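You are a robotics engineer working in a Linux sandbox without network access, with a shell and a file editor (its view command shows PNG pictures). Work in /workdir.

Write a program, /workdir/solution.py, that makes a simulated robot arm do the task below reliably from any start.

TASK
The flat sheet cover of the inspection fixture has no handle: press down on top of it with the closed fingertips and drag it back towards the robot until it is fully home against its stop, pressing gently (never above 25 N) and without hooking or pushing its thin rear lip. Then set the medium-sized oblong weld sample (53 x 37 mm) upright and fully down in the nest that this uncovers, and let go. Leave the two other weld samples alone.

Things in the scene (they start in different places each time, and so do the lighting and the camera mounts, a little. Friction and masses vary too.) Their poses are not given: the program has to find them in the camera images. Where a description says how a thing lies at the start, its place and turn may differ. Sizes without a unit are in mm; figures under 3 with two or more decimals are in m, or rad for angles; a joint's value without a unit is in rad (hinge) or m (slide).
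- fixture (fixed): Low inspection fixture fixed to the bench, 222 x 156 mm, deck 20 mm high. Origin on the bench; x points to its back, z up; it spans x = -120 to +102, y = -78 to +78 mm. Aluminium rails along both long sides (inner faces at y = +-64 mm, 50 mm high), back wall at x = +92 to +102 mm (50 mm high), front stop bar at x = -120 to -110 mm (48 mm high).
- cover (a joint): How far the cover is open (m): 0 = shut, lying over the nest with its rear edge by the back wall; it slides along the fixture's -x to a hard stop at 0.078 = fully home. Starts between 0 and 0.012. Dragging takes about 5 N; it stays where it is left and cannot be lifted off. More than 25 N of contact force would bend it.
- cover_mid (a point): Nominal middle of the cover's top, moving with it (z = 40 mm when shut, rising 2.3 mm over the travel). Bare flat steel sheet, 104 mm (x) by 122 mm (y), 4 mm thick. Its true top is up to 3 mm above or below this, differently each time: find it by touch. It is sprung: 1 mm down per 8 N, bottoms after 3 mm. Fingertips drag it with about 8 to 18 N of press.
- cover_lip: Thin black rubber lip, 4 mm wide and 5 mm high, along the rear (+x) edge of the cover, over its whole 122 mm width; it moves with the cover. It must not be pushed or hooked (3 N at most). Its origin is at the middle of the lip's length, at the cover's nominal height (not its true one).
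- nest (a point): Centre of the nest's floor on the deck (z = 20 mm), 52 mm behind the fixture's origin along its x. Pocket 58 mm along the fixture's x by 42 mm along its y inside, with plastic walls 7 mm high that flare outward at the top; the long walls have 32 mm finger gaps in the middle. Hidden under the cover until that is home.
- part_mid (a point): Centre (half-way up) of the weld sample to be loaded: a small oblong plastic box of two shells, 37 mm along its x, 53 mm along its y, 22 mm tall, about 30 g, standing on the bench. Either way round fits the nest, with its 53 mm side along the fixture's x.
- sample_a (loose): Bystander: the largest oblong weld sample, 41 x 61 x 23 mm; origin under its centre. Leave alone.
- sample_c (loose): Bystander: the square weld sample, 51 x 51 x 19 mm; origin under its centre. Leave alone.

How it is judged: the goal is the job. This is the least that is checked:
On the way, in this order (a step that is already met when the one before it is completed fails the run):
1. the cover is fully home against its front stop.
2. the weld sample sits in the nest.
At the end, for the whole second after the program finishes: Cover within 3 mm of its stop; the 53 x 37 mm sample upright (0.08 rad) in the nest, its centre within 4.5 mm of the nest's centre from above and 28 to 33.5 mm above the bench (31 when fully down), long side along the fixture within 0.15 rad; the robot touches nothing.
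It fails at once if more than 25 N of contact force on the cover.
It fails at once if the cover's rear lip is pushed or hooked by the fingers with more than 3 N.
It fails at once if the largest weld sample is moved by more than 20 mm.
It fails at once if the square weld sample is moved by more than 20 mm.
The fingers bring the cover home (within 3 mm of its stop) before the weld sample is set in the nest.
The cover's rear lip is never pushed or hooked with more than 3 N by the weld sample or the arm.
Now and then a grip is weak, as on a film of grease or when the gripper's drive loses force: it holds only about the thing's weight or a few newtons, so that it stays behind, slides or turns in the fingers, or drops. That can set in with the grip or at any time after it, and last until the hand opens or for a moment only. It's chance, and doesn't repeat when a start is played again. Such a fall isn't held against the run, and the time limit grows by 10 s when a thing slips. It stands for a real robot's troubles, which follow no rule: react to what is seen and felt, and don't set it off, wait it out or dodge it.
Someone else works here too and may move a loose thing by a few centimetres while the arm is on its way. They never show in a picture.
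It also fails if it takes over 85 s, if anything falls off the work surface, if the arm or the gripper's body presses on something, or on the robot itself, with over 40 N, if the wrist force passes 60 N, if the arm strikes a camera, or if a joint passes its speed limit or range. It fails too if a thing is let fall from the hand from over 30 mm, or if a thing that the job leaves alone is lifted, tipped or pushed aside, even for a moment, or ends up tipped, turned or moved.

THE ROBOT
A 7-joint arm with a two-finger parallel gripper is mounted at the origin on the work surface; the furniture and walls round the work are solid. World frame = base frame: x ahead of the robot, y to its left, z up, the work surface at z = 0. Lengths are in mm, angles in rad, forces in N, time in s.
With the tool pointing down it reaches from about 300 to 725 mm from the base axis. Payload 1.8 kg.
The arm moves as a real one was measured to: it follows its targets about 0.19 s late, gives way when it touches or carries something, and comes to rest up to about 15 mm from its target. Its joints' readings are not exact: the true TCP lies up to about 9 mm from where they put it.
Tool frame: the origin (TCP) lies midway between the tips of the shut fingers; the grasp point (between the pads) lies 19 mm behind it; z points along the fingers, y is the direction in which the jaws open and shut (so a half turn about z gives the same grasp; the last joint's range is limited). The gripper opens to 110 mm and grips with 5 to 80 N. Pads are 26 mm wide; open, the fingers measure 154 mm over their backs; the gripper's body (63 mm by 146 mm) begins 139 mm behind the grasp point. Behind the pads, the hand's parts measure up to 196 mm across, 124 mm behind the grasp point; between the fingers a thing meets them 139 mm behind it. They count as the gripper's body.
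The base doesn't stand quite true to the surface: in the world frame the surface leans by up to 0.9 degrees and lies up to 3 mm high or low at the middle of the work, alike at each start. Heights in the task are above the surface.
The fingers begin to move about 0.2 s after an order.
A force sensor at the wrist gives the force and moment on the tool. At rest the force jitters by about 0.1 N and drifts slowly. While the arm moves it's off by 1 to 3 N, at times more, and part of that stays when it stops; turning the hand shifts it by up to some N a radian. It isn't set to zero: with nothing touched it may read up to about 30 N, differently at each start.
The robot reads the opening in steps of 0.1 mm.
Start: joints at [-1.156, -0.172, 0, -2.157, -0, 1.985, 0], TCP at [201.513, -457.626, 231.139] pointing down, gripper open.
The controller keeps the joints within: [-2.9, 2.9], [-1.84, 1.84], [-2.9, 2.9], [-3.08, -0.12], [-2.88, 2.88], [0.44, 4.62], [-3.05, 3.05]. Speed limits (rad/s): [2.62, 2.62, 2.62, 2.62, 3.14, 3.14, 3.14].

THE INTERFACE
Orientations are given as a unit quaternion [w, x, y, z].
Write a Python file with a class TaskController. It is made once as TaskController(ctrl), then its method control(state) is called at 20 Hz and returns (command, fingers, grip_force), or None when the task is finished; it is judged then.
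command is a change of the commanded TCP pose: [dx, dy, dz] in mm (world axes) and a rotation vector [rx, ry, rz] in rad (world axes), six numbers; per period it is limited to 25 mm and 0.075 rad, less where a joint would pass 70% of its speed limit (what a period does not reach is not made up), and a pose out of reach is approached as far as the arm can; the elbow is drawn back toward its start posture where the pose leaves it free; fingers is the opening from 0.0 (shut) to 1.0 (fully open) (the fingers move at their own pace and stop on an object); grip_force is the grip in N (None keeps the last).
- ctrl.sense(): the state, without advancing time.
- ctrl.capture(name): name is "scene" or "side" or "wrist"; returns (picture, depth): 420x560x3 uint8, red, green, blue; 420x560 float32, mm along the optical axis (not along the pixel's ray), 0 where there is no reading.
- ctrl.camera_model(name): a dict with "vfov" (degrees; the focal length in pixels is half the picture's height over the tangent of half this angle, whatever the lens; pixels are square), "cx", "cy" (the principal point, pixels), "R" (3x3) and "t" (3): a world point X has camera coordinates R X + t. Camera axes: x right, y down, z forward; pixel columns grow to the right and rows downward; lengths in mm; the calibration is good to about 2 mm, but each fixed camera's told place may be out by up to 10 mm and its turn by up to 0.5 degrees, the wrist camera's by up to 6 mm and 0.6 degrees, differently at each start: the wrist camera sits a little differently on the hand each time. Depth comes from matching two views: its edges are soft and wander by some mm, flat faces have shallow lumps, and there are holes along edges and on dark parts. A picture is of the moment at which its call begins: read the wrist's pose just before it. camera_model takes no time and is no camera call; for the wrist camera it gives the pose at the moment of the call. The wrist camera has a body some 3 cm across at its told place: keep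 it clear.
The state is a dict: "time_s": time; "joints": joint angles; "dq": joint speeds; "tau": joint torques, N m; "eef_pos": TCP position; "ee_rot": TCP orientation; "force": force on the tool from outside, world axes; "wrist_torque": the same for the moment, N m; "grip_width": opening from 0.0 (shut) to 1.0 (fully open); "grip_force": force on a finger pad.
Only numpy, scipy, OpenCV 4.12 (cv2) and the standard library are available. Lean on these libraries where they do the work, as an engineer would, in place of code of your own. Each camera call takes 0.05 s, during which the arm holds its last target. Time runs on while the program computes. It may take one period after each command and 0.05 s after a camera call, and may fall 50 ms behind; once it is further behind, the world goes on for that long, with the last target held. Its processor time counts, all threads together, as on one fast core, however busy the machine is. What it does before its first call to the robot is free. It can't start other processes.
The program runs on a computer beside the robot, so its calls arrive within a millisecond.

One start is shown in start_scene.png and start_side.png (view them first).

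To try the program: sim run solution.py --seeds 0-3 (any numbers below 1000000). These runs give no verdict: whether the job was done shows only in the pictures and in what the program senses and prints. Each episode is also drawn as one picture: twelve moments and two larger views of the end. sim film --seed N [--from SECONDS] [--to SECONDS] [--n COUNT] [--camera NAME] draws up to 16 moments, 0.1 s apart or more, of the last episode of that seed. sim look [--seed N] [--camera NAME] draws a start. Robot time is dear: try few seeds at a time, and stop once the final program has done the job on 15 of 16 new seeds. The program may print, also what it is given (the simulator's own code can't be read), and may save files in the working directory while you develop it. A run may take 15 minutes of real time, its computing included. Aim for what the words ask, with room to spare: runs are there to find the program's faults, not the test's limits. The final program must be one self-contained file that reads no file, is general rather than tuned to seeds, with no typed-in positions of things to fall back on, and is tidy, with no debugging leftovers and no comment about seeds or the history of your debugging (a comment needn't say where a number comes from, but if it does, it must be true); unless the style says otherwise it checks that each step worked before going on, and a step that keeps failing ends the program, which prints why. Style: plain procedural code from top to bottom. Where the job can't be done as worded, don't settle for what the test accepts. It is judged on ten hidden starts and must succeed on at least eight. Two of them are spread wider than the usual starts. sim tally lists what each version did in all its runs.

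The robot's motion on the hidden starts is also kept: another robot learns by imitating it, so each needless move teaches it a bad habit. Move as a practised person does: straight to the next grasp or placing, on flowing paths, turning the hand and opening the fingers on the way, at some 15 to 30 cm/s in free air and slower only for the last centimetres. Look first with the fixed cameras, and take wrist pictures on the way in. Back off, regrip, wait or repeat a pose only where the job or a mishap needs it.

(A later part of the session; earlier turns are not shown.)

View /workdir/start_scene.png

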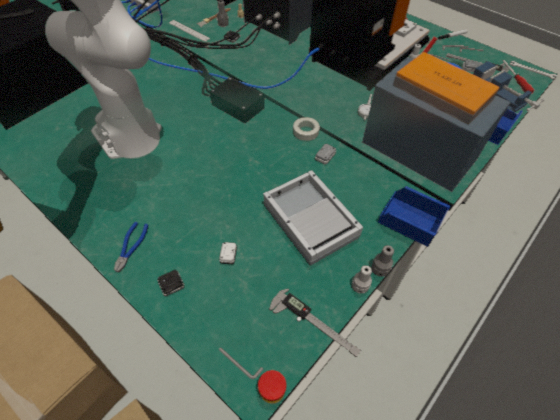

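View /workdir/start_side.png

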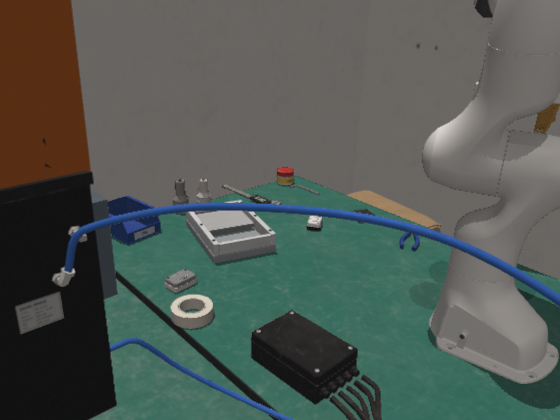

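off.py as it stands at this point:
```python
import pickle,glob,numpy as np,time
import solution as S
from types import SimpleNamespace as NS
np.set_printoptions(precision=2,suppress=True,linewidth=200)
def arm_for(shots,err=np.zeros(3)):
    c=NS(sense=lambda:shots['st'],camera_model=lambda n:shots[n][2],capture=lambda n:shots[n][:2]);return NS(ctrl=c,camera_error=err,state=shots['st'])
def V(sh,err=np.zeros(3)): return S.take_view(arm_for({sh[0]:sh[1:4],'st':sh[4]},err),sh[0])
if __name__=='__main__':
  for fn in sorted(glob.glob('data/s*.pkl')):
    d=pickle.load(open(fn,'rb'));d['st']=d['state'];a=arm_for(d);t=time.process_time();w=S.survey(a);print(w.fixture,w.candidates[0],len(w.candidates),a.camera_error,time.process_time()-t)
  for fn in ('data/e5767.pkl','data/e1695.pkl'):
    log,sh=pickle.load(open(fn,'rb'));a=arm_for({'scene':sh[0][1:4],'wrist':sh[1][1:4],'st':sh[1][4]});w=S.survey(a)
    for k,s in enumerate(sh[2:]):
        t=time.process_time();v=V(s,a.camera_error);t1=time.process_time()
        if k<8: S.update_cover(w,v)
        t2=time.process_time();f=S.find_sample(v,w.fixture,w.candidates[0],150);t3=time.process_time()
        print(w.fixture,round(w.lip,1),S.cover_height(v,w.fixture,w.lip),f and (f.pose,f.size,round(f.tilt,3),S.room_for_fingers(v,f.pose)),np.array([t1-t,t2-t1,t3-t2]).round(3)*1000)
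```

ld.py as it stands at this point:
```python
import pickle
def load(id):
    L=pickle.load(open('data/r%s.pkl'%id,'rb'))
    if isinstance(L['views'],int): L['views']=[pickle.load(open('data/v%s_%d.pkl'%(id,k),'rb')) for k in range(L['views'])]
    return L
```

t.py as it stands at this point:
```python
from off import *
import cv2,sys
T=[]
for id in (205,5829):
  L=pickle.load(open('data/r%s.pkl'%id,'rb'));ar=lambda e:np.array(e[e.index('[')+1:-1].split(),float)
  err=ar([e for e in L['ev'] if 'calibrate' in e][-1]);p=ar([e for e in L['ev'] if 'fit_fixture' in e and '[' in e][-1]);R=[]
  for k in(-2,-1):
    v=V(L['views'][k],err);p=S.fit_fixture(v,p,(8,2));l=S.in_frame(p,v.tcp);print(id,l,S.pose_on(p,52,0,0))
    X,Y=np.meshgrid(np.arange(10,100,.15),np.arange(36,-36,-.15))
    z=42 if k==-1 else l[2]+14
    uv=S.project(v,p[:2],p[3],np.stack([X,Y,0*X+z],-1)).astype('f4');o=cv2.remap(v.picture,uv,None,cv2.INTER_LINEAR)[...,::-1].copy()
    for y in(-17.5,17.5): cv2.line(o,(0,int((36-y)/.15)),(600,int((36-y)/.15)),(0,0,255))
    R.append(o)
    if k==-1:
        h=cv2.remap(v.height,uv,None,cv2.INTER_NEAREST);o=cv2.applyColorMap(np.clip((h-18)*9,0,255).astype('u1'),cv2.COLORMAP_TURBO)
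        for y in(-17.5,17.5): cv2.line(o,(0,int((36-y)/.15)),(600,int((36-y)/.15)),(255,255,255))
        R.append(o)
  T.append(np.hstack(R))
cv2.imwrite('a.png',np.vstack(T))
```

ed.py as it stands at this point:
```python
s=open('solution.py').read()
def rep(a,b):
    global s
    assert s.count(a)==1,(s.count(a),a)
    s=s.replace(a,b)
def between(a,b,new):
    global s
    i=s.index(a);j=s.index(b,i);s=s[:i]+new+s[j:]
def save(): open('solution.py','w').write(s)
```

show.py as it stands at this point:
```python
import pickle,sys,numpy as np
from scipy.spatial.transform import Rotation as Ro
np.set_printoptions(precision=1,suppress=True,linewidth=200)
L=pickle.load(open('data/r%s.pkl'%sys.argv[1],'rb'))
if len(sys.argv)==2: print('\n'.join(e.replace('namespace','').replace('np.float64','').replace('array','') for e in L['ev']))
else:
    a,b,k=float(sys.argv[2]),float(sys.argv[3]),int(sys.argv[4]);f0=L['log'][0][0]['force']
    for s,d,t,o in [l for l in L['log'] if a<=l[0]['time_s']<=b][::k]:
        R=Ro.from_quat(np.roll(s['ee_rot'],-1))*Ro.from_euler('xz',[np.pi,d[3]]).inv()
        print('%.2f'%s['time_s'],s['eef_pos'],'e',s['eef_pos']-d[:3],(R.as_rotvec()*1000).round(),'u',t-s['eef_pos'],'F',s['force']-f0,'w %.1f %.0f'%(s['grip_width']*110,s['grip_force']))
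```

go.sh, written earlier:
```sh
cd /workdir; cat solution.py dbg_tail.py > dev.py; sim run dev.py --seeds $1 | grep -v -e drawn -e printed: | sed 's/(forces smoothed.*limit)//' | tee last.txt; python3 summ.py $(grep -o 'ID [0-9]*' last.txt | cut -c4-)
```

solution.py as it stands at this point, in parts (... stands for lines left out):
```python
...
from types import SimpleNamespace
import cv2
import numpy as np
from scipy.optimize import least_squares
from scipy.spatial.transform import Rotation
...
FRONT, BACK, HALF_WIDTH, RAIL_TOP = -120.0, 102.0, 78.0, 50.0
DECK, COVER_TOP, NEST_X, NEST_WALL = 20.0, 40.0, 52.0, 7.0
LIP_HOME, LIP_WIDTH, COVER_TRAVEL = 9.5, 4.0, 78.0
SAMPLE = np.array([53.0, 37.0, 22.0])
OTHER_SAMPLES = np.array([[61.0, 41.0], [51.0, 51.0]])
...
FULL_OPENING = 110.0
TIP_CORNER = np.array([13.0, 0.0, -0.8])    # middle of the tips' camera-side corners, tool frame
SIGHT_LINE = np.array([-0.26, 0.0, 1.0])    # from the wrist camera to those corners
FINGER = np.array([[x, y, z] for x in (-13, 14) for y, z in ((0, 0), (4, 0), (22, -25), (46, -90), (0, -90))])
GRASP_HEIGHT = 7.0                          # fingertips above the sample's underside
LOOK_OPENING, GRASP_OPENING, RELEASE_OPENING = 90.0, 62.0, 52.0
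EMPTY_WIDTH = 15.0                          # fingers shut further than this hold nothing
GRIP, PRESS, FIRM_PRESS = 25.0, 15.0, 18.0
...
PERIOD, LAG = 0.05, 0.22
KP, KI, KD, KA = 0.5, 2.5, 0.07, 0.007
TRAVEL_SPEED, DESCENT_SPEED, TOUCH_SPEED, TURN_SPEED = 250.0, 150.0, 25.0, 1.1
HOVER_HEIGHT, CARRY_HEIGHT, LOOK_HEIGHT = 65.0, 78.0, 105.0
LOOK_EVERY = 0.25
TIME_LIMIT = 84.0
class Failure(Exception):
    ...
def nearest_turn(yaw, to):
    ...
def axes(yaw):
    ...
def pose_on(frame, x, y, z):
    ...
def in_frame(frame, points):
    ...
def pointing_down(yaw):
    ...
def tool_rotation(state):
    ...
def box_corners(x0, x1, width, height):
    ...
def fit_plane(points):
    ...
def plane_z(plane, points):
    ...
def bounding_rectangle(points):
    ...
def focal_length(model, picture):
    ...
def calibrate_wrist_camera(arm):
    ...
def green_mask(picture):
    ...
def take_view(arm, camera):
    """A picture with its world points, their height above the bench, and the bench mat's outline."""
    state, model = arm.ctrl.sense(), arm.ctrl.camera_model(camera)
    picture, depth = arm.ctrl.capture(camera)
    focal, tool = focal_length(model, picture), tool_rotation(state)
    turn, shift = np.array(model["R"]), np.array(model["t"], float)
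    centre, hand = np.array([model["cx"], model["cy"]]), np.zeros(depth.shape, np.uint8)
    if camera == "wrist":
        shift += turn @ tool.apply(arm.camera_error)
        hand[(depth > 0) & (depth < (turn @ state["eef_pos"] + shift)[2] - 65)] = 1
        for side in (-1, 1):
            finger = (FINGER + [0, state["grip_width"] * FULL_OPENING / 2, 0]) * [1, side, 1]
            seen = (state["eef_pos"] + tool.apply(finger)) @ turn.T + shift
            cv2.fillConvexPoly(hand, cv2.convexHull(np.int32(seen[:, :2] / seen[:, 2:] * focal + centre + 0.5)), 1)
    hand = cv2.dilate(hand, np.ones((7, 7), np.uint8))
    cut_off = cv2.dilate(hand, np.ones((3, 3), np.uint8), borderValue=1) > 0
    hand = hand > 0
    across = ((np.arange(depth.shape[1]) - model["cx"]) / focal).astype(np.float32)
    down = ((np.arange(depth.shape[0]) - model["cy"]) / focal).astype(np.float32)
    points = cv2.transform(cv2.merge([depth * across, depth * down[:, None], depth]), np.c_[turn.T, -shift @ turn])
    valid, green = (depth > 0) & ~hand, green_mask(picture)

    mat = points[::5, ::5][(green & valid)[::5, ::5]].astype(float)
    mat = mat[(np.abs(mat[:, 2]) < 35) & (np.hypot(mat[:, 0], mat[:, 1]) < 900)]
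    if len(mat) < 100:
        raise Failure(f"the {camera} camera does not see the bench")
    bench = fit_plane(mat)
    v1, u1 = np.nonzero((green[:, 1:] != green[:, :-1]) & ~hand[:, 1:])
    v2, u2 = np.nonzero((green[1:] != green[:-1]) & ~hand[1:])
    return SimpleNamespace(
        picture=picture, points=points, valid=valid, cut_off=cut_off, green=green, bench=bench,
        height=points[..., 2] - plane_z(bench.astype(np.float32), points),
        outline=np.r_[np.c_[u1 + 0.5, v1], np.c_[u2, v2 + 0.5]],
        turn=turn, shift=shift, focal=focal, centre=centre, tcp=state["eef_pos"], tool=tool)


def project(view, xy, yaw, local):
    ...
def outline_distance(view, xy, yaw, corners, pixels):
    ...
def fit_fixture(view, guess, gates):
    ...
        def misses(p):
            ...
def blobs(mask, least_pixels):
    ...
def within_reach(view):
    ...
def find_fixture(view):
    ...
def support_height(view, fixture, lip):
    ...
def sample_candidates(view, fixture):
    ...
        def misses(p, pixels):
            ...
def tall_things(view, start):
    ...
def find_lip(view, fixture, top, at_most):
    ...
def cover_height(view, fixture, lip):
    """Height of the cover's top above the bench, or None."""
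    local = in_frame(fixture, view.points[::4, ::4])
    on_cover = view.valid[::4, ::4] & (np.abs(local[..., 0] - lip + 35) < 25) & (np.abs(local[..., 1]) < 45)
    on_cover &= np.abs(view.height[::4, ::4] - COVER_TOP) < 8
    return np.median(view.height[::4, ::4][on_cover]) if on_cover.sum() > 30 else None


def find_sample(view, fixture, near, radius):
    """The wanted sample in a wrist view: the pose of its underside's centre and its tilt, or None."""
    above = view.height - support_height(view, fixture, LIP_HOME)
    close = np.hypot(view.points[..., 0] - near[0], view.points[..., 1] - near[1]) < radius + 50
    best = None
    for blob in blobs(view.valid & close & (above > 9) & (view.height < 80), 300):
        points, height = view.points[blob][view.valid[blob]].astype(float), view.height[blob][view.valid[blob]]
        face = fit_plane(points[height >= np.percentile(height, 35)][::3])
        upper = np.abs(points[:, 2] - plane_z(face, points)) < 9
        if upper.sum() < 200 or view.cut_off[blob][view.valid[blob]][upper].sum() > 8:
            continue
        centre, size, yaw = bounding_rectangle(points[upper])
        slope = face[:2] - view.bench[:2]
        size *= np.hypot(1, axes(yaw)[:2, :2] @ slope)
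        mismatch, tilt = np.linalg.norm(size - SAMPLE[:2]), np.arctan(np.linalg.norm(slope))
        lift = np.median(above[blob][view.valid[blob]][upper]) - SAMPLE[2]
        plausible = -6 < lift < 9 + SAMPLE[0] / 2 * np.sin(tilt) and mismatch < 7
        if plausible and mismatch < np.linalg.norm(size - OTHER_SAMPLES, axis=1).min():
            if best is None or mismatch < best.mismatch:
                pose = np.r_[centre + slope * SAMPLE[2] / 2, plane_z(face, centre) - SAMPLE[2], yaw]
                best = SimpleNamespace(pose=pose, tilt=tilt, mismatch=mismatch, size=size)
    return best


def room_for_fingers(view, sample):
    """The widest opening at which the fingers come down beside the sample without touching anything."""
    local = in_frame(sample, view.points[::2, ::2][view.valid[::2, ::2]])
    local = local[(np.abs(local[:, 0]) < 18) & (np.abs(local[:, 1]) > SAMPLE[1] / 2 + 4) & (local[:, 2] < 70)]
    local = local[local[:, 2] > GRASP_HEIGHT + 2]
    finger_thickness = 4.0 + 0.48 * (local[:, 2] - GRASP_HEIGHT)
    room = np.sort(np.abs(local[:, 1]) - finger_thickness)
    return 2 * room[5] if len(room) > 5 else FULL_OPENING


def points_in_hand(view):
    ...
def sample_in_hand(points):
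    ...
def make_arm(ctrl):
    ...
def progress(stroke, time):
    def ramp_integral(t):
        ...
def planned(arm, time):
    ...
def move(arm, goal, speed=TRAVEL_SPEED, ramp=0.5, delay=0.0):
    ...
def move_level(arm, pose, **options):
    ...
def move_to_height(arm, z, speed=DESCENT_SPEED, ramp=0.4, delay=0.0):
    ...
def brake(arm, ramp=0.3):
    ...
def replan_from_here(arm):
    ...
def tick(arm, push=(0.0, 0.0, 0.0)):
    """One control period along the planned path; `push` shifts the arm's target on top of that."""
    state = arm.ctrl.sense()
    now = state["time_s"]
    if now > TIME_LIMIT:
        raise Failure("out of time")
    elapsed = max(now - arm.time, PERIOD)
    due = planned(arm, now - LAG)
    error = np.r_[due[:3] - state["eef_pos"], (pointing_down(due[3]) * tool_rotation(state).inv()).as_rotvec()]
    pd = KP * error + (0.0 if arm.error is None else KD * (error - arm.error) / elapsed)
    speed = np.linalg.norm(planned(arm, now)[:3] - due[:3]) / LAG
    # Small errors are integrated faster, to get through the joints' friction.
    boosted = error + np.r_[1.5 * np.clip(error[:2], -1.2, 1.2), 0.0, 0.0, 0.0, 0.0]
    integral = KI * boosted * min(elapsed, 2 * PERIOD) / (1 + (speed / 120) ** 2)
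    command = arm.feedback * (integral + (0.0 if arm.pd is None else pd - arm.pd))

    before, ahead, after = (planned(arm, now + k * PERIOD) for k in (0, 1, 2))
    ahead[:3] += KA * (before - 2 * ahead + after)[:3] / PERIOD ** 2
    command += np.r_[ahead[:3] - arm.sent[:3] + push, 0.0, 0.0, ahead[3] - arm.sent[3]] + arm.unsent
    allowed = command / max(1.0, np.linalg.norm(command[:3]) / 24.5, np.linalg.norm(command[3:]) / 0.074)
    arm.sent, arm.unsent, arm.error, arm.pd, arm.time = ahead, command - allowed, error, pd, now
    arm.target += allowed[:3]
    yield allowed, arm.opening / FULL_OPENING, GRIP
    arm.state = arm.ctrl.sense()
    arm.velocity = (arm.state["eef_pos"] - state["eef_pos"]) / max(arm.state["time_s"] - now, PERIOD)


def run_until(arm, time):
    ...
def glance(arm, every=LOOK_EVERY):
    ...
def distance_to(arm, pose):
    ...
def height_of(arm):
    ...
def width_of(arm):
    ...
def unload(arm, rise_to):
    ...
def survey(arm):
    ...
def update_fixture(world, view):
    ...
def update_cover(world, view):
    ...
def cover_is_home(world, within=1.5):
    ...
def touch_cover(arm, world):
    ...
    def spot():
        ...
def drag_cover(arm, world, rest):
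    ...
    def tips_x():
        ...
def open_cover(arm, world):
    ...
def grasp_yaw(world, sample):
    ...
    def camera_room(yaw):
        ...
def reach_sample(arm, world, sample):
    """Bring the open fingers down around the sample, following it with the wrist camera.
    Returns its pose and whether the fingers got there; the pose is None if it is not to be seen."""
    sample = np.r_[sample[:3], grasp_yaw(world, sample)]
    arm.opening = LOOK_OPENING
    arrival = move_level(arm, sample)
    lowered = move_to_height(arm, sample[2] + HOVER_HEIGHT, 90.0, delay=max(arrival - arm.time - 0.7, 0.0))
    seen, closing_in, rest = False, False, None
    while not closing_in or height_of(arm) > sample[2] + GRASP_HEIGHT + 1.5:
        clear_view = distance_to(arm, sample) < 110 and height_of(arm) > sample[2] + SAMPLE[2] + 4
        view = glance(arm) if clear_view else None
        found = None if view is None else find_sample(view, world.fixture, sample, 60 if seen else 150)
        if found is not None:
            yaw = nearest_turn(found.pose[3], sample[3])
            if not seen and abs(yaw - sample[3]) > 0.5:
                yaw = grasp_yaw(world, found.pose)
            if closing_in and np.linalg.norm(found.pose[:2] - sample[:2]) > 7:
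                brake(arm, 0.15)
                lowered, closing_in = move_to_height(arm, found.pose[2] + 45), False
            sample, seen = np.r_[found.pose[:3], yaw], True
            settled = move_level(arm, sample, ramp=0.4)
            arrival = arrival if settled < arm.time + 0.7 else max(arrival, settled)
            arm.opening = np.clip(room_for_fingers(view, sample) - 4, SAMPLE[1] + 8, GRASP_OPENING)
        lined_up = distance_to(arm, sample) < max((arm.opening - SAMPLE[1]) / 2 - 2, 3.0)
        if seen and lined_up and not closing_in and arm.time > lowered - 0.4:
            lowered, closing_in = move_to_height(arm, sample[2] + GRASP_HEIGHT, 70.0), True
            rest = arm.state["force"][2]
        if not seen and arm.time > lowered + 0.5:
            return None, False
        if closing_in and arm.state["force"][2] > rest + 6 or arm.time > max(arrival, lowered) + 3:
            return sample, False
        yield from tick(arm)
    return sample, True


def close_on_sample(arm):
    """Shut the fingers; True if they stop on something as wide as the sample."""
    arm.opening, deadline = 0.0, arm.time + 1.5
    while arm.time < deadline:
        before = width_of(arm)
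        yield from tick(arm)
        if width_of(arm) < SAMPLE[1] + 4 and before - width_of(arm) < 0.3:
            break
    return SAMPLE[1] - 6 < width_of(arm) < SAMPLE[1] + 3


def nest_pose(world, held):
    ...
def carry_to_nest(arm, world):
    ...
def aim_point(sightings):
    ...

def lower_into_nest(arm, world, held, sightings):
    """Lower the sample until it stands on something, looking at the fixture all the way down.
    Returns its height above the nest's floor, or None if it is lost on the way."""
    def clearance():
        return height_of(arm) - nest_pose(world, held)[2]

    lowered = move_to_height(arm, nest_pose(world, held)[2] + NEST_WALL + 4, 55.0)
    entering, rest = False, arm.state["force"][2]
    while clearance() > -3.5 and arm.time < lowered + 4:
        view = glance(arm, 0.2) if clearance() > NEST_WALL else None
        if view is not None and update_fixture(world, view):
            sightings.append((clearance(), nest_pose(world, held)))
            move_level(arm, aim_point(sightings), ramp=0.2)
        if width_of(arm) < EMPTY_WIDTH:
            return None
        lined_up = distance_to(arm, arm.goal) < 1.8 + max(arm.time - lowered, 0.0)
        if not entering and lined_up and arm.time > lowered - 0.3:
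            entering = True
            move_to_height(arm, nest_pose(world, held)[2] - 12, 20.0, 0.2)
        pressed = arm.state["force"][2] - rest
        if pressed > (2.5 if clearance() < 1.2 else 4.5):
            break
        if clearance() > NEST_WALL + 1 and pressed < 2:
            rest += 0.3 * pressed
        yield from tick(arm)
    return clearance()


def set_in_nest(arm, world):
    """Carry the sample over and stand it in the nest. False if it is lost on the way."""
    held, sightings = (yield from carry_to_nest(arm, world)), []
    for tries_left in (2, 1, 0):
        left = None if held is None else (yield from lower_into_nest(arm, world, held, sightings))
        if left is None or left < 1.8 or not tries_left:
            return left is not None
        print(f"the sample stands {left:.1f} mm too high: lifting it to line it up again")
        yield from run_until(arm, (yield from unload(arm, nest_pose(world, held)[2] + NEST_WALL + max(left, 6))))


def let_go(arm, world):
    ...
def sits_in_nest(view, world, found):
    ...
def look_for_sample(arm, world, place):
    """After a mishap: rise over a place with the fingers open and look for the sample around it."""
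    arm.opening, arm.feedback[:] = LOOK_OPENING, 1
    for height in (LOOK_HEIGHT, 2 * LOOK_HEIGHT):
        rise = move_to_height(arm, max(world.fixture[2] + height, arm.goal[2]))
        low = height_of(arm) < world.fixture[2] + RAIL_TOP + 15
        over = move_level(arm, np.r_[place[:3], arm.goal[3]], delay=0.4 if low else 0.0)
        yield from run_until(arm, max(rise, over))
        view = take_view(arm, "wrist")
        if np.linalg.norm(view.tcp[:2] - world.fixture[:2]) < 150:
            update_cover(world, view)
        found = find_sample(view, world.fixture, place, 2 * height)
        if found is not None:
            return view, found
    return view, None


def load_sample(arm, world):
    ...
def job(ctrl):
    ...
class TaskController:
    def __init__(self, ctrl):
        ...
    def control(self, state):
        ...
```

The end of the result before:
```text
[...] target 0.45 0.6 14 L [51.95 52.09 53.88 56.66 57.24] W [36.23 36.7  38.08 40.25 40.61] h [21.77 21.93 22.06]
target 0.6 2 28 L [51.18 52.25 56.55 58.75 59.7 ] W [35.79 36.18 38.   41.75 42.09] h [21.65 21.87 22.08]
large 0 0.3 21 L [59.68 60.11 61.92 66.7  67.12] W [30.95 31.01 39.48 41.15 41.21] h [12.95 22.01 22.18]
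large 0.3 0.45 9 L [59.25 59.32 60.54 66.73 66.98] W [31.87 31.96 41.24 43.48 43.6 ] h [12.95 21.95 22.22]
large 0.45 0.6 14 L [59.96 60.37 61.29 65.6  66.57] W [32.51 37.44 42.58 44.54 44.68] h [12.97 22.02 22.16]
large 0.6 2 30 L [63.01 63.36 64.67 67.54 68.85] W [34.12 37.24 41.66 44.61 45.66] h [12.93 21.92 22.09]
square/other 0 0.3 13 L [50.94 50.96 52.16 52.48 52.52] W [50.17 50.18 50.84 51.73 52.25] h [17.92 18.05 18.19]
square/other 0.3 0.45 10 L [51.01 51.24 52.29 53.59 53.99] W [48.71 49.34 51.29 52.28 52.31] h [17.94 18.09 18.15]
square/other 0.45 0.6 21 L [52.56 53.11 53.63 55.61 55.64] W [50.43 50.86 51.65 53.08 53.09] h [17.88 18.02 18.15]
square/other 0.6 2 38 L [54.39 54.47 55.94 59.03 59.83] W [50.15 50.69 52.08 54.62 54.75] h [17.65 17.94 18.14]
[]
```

```bash
cd /workdir; cat > t.py <<'E'
from off import *
from ld import load
import cv2,sys
T=[];L=load(4840);ar=lambda e:np.array(e[e.index('[')+1:-1].split(),float)
err=ar([e for e in L['ev'] if 'calibrate' in e][-1]);p=ar([e for e in L['ev'] if 'fit_fixture' in e and '[' in e][-1])
for k in(29,30,48):
    v=V(L['views'][k],err);p=S.fit_fixture(v,p,(8,2));l=S.in_frame(p,v.tcp);print(l,S.in_frame(p,-v.shift@v.turn),v.bench,v.tool.as_matrix()[:,2]*100)
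    X,Y=np.meshgrid(np.arange(10,100,.15),np.arange(36,-36,-.15));R=[]
    for z in((42,23) if k>29 else (l[2]+14,23)):
        uv=S.project(v,p[:2],p[3],np.stack([X,Y,0*X+z],-1)).astype('f4');o=cv2.remap(v.picture,uv,None,cv2.INTER_CUBIC)[...,::-1].copy()
        o=(255*(o/255)**.7).astype('u1');cv2.rectangle(o,(int(13/.15),100),(int(71/.15),380),(0,0,255));R.append(o)
    T.append(np.vstack(R));f=S.find_sample(v,p,p,100)
    if f: print(S.in_frame(p,f.pose));l=S.in_frame(p,v.points);m=v.valid&(abs(l[...,0]-52)<18)&(abs(l[...,1])<12);print(S.fit_plane(np.c_[l[m][:,:2],v.height[m]])*100)
cv2.imwrite('b.png',np.hstack(T))
E
python3 t.py
```

View /workdir/b.png

View /workdir/a.png

```text
[51.24  0.33 35.16] [123.08   3.64 258.68] [ 0.02 -0.01 -4.05] [  -0.05   -0.28 -100.  ]
[53.69  0.29 83.39] [121.06   3.11 308.29] [ 0.02 -0.01 -3.93] [  1.91   0.12 -99.98]
[48.53  0.21 22.58]
[  -5.83   -0.15 4662.83]
[58.88 -0.6  83.41] [125.9    2.86 308.41] [ 0.02 -0.01 -4.14] [  2.08  -0.06 -99.98]
[53.85 -0.21 21.14]
[  -0.19    1.07 4236.26]
```

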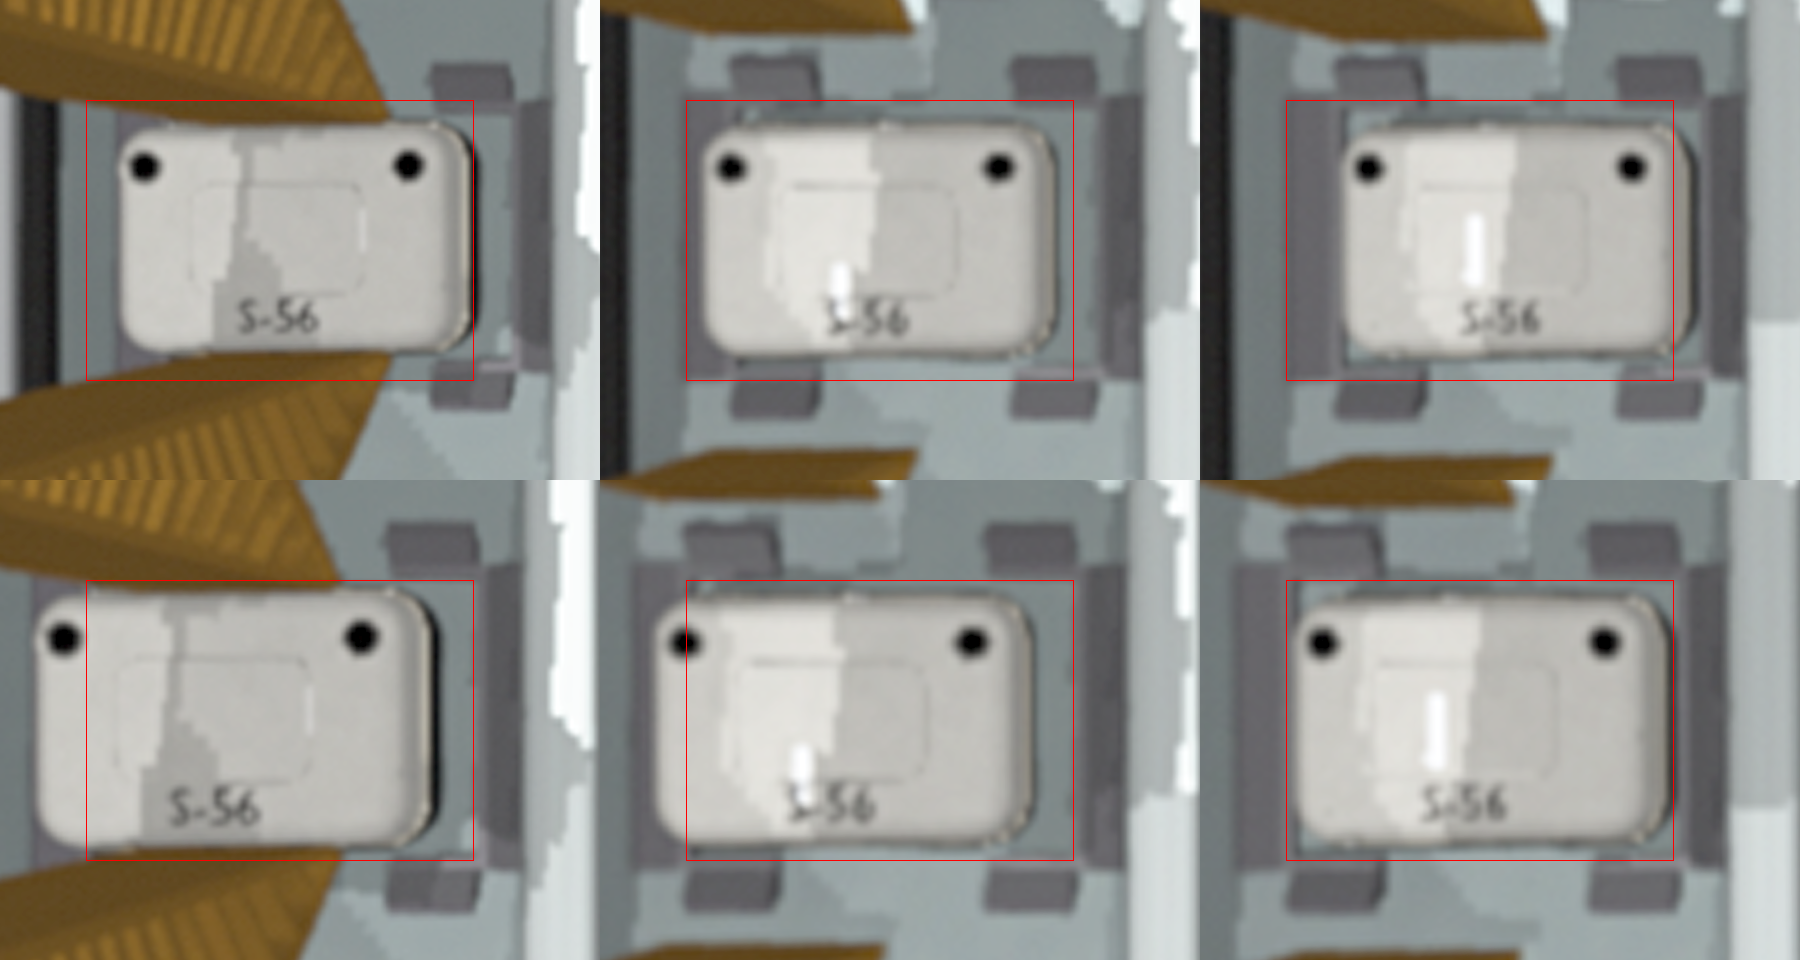

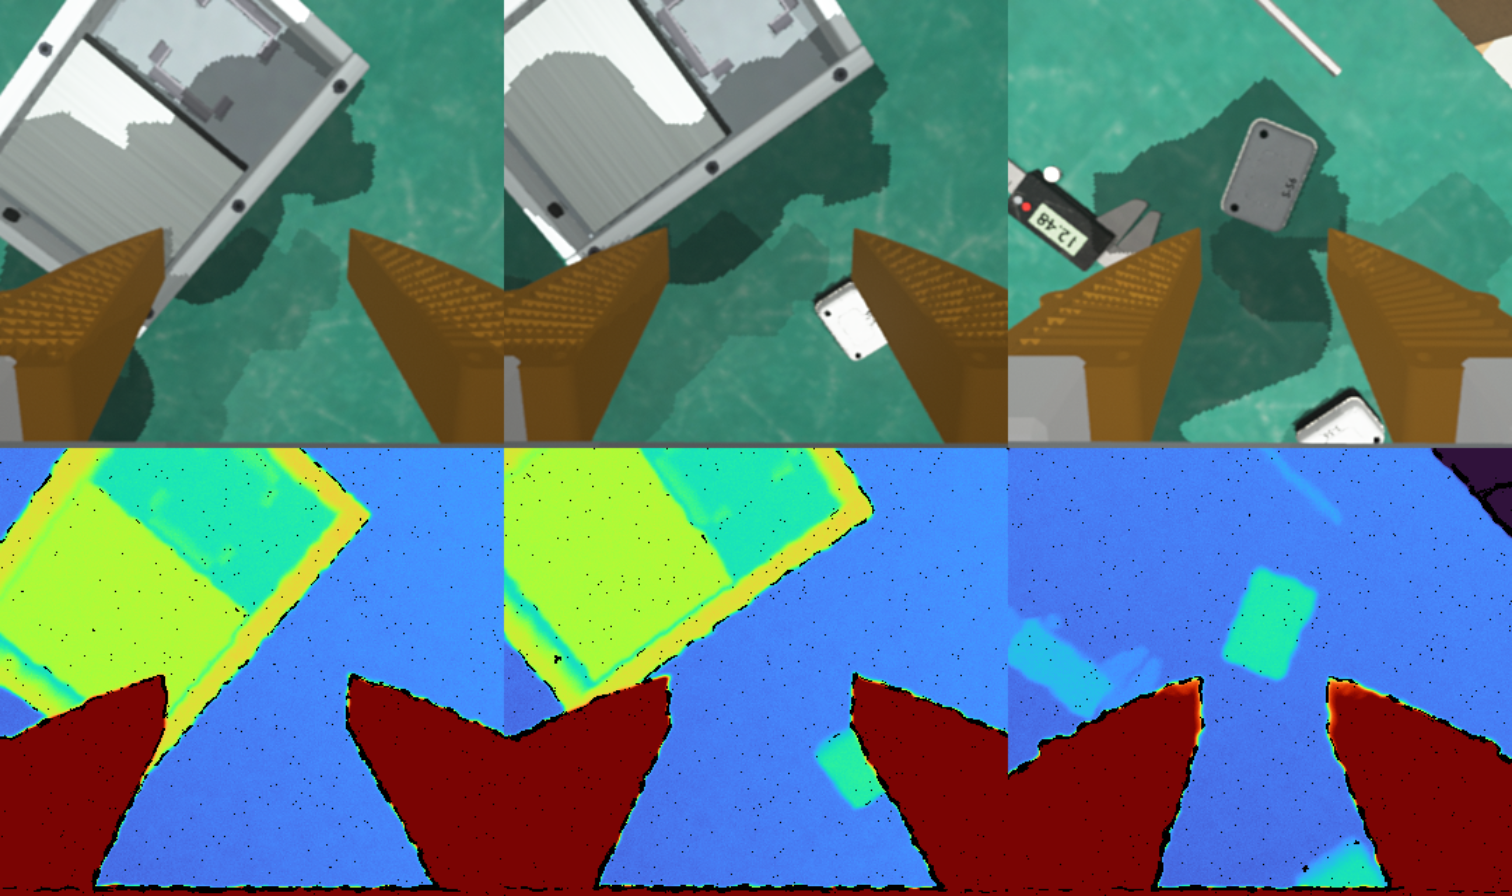

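```bash
cd /workdir; cat > sweep_tail.py <<'E'

def job(ctrl):
    global KP,KI,KD,KA,LAG,BOOST,RB
    np.set_printoptions(precision=1,suppress=True,linewidth=200)
    arm=make_arm(ctrl);id=abs(int(arm.state['force'][0]*1000))
    P=[np.array(p) for p in([690,60,200,.1],[600,-90,200,-.3],[500,100,200,.2],[620,170,200,-.1])]
    yield from run_until(arm,move(arm,P[3]))
    G={5767:[(.5,2.5,.07,1.5,0,55,20,.4),(.5,2.5,.07,0,0,55,20,.4),(.5,2.5,.07,1.5,0,35,35,.4),(.5,2.5,.07,0,0,35,35,.4),(.8,2.5,.07,1,0,35,35,.4)],
       1695:[(.8,3,.09,0,0,45,25,.7),(.5,2.5,.07,1.5,0,45,25,.7),(.9,4,.07,0,0,45,25,.7),(.7,2,.1,1.,0,45,25,.7),(.5,2.5,.07,1.,1.,45,25,.7)]}[id]
    for g in G:
        KP,KI,KD,BOOST,RB,v1,v2,ramp=g;out=[]
        for T in P:
            move(arm,T,delay=0)
            while distance_to(arm,T)>20: yield from tick(arm)
            fl=T[2]-51;t=move_to_height(arm,fl+11,v1,ramp);move_to_height(arm,fl-12,v2,ramp,t-ramp-arm.time);E=[]
            while height_of(arm)>fl+1:
                yield from tick(arm)
                if height_of(arm)<fl+5: E.append(arm.state['eef_pos'][:2]-T[:2])
            out.append(np.mean(E,0));brake(arm,.1);yield from run_until(arm,move_to_height(arm,200)-.4)
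        print(g,np.array(out).T.tolist().__repr__() and np.array(out).T.ravel(),'rms',np.sqrt((np.array(out)**2).mean(0)),round(arm.time))
E
sed 's/np.r_\[1.5 \* np.clip(error\[:2\], -1.2, 1.2), 0.0, 0.0, 0.0, 0.0\]/np.r_[BOOST*np.clip(error[:2],-1.2,1.2),0,RB*np.clip(error[3:],-.005,.005)]/; s/^TIME_LIMIT.*/TIME_LIMIT=84.5;BOOST=RB=0/' solution.py | cat - sweep_tail.py > sw.py; sim run sw.py --seeds 0-1
```

```text
seed 0: ran (72.5 s)
  peaks (forces smoothed over 0.04 s; joint_speed as a share of its limit): {'wrist_N': 2.06, 'joint_speed': 0.35}
  printed:
    (0.5, 2.5, 0.07, 1.5, 0, 55, 20, 0.4) [ 0.2  0.3  0.1  0.3  0.1  0.1  0.6 -0.2] rms [0.3 0.3] 17
    (0.5, 2.5, 0.07, 0, 0, 55, 20, 0.4) [-0.2 -0.4 -0.3 -0.5 -0.2  1.5 -0.4 -0.2] rms [0.3 0.8] 30
    (0.5, 2.5, 0.07, 1.5, 0, 35, 35, 0.4) [ 0.2  0.1 -0.   0.1  0.   0.5  0.2 -0. ] rms [0.1 0.3] 43
    (0.5, 2.5, 0.07, 0, 0, 35, 35, 0.4) [-0.2 -0.1 -0.1 -0.3 -0.   1.6 -0.1 -0.2] rms [0.2 0.8] 57
    (0.8, 2.5, 0.07, 1, 0, 35, 35, 0.4) [-0.2  0.1 -0.  -0.3 -0.   0.5  0.1  0.1] rms [0.2 0.3] 71
seed 1: ran (74.05 s)
  peaks (forces smoothed over 0.04 s; joint_speed as a share of its limit): {'wrist_N': 2.14, 'joint_speed': 0.37}
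  printed:
    (0.8, 3, 0.09, 0, 0, 45, 25, 0.7) [-0.9 -0.4 -0.6 -0.6 -0.7  0.2  0.7 -0.7] rms [0.7 0.6] 17
    (0.5, 2.5, 0.07, 1.5, 0, 45, 25, 0.7) [ 0.1  0.1 -0.1  0.1  0.1  0.6  0.2 -0. ] rms [0.1 0.3] 31
    (0.9, 4, 0.07, 0, 0, 45, 25, 0.7) [-0.6 -0.1 -0.  -0.6 -0.1  0.2  0.3 -0.4] rms [0.4 0.3] 45
    (0.7, 2, 0.1, 1.0, 0, 45, 25, 0.7) [-0.2  0.4  0.1 -0.5 -0.3  1.2  0.2 -0.4] rms [0.3 0.7] 59
    (0.5, 2.5, 0.07, 1.0, 1.0, 45, 25, 0.7) [-0.3  0.2 -0.1 -0.1  0.2  0.8  0.8 -0.6] rms [0.2 0.7] 73
seed 0 drawn, picture: /workdir/pics/film_43_0.png
seed 1 drawn, picture: /workdir/pics/film_43_1.png
2 run
```

```bash
cd /workdir; python3 - <<'E'
from ed import *
between('    lowered = move_to_height(arm, nest_pose(world, held)[2] + NEST_WALL + 4','def set_in_nest','''    # One unbroken stroke: with the joints kept moving, their friction does not pull the hand aside.
    floor = nest_pose(world, held)[2]
    slowing = move_to_height(arm, floor + NEST_WALL + 4, 45.0, 0.7) - 0.7
    end = move_to_height(arm, floor - 14, TOUCH_SPEED, 0.7, slowing - arm.time)
    rest = arm.state["force"][2]
    while clearance() > -3.5 and arm.time < end + 1:
        view = glance(arm, 0.2) if clearance() > NEST_WALL + 3 else None
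        if view is not None and update_fixture(world, view):
            sightings.append((clearance(), nest_pose(world, held)))
            move_level(arm, aim_point(sightings), ramp=0.2)
        if width_of(arm) < EMPTY_WIDTH:
            return None
        pressed = arm.state["force"][2] - rest
        if pressed > 6.0 or pressed > 2.5 and arm.velocity[2] > -8:
            break
        if clearance() > NEST_WALL + 1 and pressed < 2:
            rest += 0.3 * pressed
        yield from tick(arm)
    return clearance()


''')
rep('left < 1.8 or','left < 1.5 or')
rep('''        yield from run_until(arm, (yield from unload(arm, nest_pose(world, held)[2] + NEST_WALL + max(left, 6))))
''','''        risen = yield from unload(arm, height_of(arm) + 25)
        yield from run_until(arm, risen - 0.2)
''')
between('def find_sample','def room_for','''def find_sample(view, fixture, near, radius, steepest=0.45):
    """The wanted sample in a wrist view: the pose of its underside's centre and its tilt, or None.
    Sizes tell the samples apart only where they are seen whole and from nearly overhead:
    `steepest` limits the tangent of the angle at which one is seen."""
    camera = -view.shift @ view.turn
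    above = view.height - support_height(view, fixture, LIP_HOME)
    close = np.hypot(view.points[..., 0] - near[0], view.points[..., 1] - near[1]) < radius + 50
    best = None
    for blob in blobs(view.valid & close & (above > 9) & (view.height < 80), 300):
        blob = tuple(index[view.valid[blob]] for index in blob)
        points, height = view.points[blob].astype(float), view.height[blob]
        face = fit_plane(points[height >= np.percentile(height, 35)][::3])
        upper = np.abs(points[:, 2] - plane_z(face, points)) < 9
        if upper.sum() < 200 or view.cut_off[blob][upper].sum() > 8:
            continue
        centre, size, yaw = bounding_rectangle(points[upper])
        slope, sight = face[:2] - view.bench[:2], (camera[:2] - centre) / (camera[2] - plane_z(face, centre))
        if np.linalg.norm(centre - near[:2]) > radius or np.linalg.norm(sight) > steepest:
            continue
        centre = centre + 6.0 * sight    # soft depth edges trail away from the camera
        size *= np.hypot(1, axes(yaw)[:2, :2] @ slope)
        mismatch, tilt = np.linalg.norm(size - SAMPLE[:2]), np.arctan(np.linalg.norm(slope))
        lift = np.median(above[blob][upper]) - SAMPLE[2]
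        plausible = -6 < lift < 9 + SAMPLE[0] / 2 * np.sin(tilt) and mismatch < 4.5 + 6 * tilt
        if plausible and mismatch < np.linalg.norm(size - OTHER_SAMPLES, axis=1).min():
            if best is None or mismatch < best.mismatch:
                pose = np.r_[centre + slope * SAMPLE[2] / 2, plane_z(face, centre) - SAMPLE[2], yaw]
                best = SimpleNamespace(pose=pose, tilt=tilt, mismatch=mismatch, size=size)
    return best


''')
rep('np.ones((3, 3), np.uint8), borderValue=1)','np.ones((5, 5), np.uint8), borderValue=1)')
rep('    seen, closing_in, rest = False, False, None','    seen_at, closing_in, rest = -np.inf, False, None')
rep('sample, 60 if seen else 150)','sample, 80)')
rep('if not seen and abs(yaw - sample[3]) > 0.5:','if abs(yaw - sample[3]) > 0.5:')
rep('sample, seen = np.r_[found.pose[:3], yaw], True','sample, seen_at = np.r_[found.pose[:3], yaw], arm.time')
rep('''        if seen and lined_up and not closing_in and''','''        in_sight = arm.time < seen_at + 0.6
        if in_sight and lined_up and not closing_in and''')
rep('if not seen and arm.time > lowered + 0.5:','if not (in_sight or closing_in) and arm.time > max(arrival, lowered) + 0.5:')
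rep('''"""Shut the fingers; True if they stop on something as wide as the sample."""''','''"""Shut the fingers; True if they stop on something as wide as the sample, less the pads' give."""''')
rep('SAMPLE[1] - 6 < width_of(arm) < SAMPLE[1] + 3','SAMPLE[1] - 6 < width_of(arm) < SAMPLE[1] + 0.5')
rep('place, 2 * height)','place, 2 * height, 0.7)')
save()
E
bash go.sh 13; bash go.sh 22-23; python3 show.py 15202 | sed -n '/>> reach/,/>> carry/p' | cut -c1-100
```

```text
seed 13: ran (18.06 s, 0.11 s of it while the program computed)
  peaks : {'wrist_N': 16.41, 'joint_speed': 0.53}; upsets: ['sample_b was moved 32 mm at 1.8 s']
    done: the cover is home and the sample sits in the nest
    ID 2727
1 run
2727 T16.6 drag 2.2s Fmax 17.9 lip 78.17 ['10.60'] 10.60 hand [['0.5', '6.5']] [['0.3', '6.6']] low ['0.42'] grip 25 room [110] final (array([1.4, 0.6, 1.6]), 0.02, 0.005)
seed 22: ran (16.6 s)
  peaks : {'wrist_N': 15.88, 'joint_speed': 0.29}
    done: the cover is home and the sample sits in the nest
    ID 4840
seed 23: ran (18.9 s, 0.05 s of it while the program computed)
  peaks : {'wrist_N': 16.69, 'joint_speed': 0.48}; upsets: ['sample_b was moved 27 mm at 3.4 s']
    the sample is not where it was
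    done: the cover is home and the sample sits in the nest
    ID 15202
2 run
4840 T15.2 drag 2.2s Fmax 15.9 lip 83.88 ['11.37'] 11.37 hand [['-1.0', '8.0']] [['-1.5', '7.9']] low ['-0.2'] grip 25 room [230] final (array([ 0.8, -0.2,  1.2]), 0.01, 0.003)
15202 T17.4 drag 2.2s Fmax 17.4 lip 79.32 ['10.34'] 10.34 hand [['-0.7', '6.1']] [['-0.6', '6.2']] low ['0.18'] grip 25 room [223] final (array([0.5, 0.2, 0.8]), 0.02, 0.003)
6.60 >> reach_sample
7.85 find_sample 8 None
8.10 find_sample 9 None
8.35 find_sample 10 None
8.60 find_sample 11 None
8.85 find_sample 12 None
9.00 << reach_sample (None, False)
9.00 >> look_for_sample
9.75 find_sample 13 (pose=([589.06, 287.73,   9.22,   1.89]), tilt=(0.00954259785357792), mismatch=(
9.75 << look_for_sample 
9.75 sits_in_nest 13 False
9.75 >> reach_sample
9.80 find_sample 14 (pose=([589.23, 288.03,   9.13,   1.86]), tilt=(0.012307839388985792), mismatch=
9.80 room_for_fingers 14 228.57154551369464
10.00 find_sample 15 (pose=([588.85, 287.93,   9.04,   1.86]), tilt=(0.009145460946960827), mismatch
10.00 room_for_fingers 15 229.19999059311135
10.25 find_sample 16 None
10.50 find_sample 17 (pose=([589.01, 287.77,   9.02,   1.91]), tilt=(0.0030474077066563383), mismatc
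10.50 room_for_fingers 17 228.11123901292783
10.75 find_sample 18 (pose=([589.88, 288.03,   9.12,   1.87]), tilt=(0.0011833482229279871), mismatc
10.75 room_for_fingers 18 226.8521485547317
11.00 find_sample 19 (pose=([589.79, 288.3 ,   8.97,   1.89]), tilt=(0.002915665905275126), mismatch
11.00 room_for_fingers 19 226.91817491817943
11.25 find_sample 20 (pose=([589.41, 288.68,   9.01,   1.89]), tilt=(0.004074508617007078), mismatch
11.25 room_for_fingers 20 225.87497181703077
11.50 find_sample 21 (pose=([589.26, 289.22,   9.06,   1.88]), tilt=(0.0022362558604727004), mismatc
11.50 room_for_fingers 21 223.0114491605376
11.90 << reach_sample (([589.26, 289.22,   9.06,  -1.27]), True)
11.90 >> close_on_sample
12.30 << close_on_sample True
12.30 >> carry_to_nest
```

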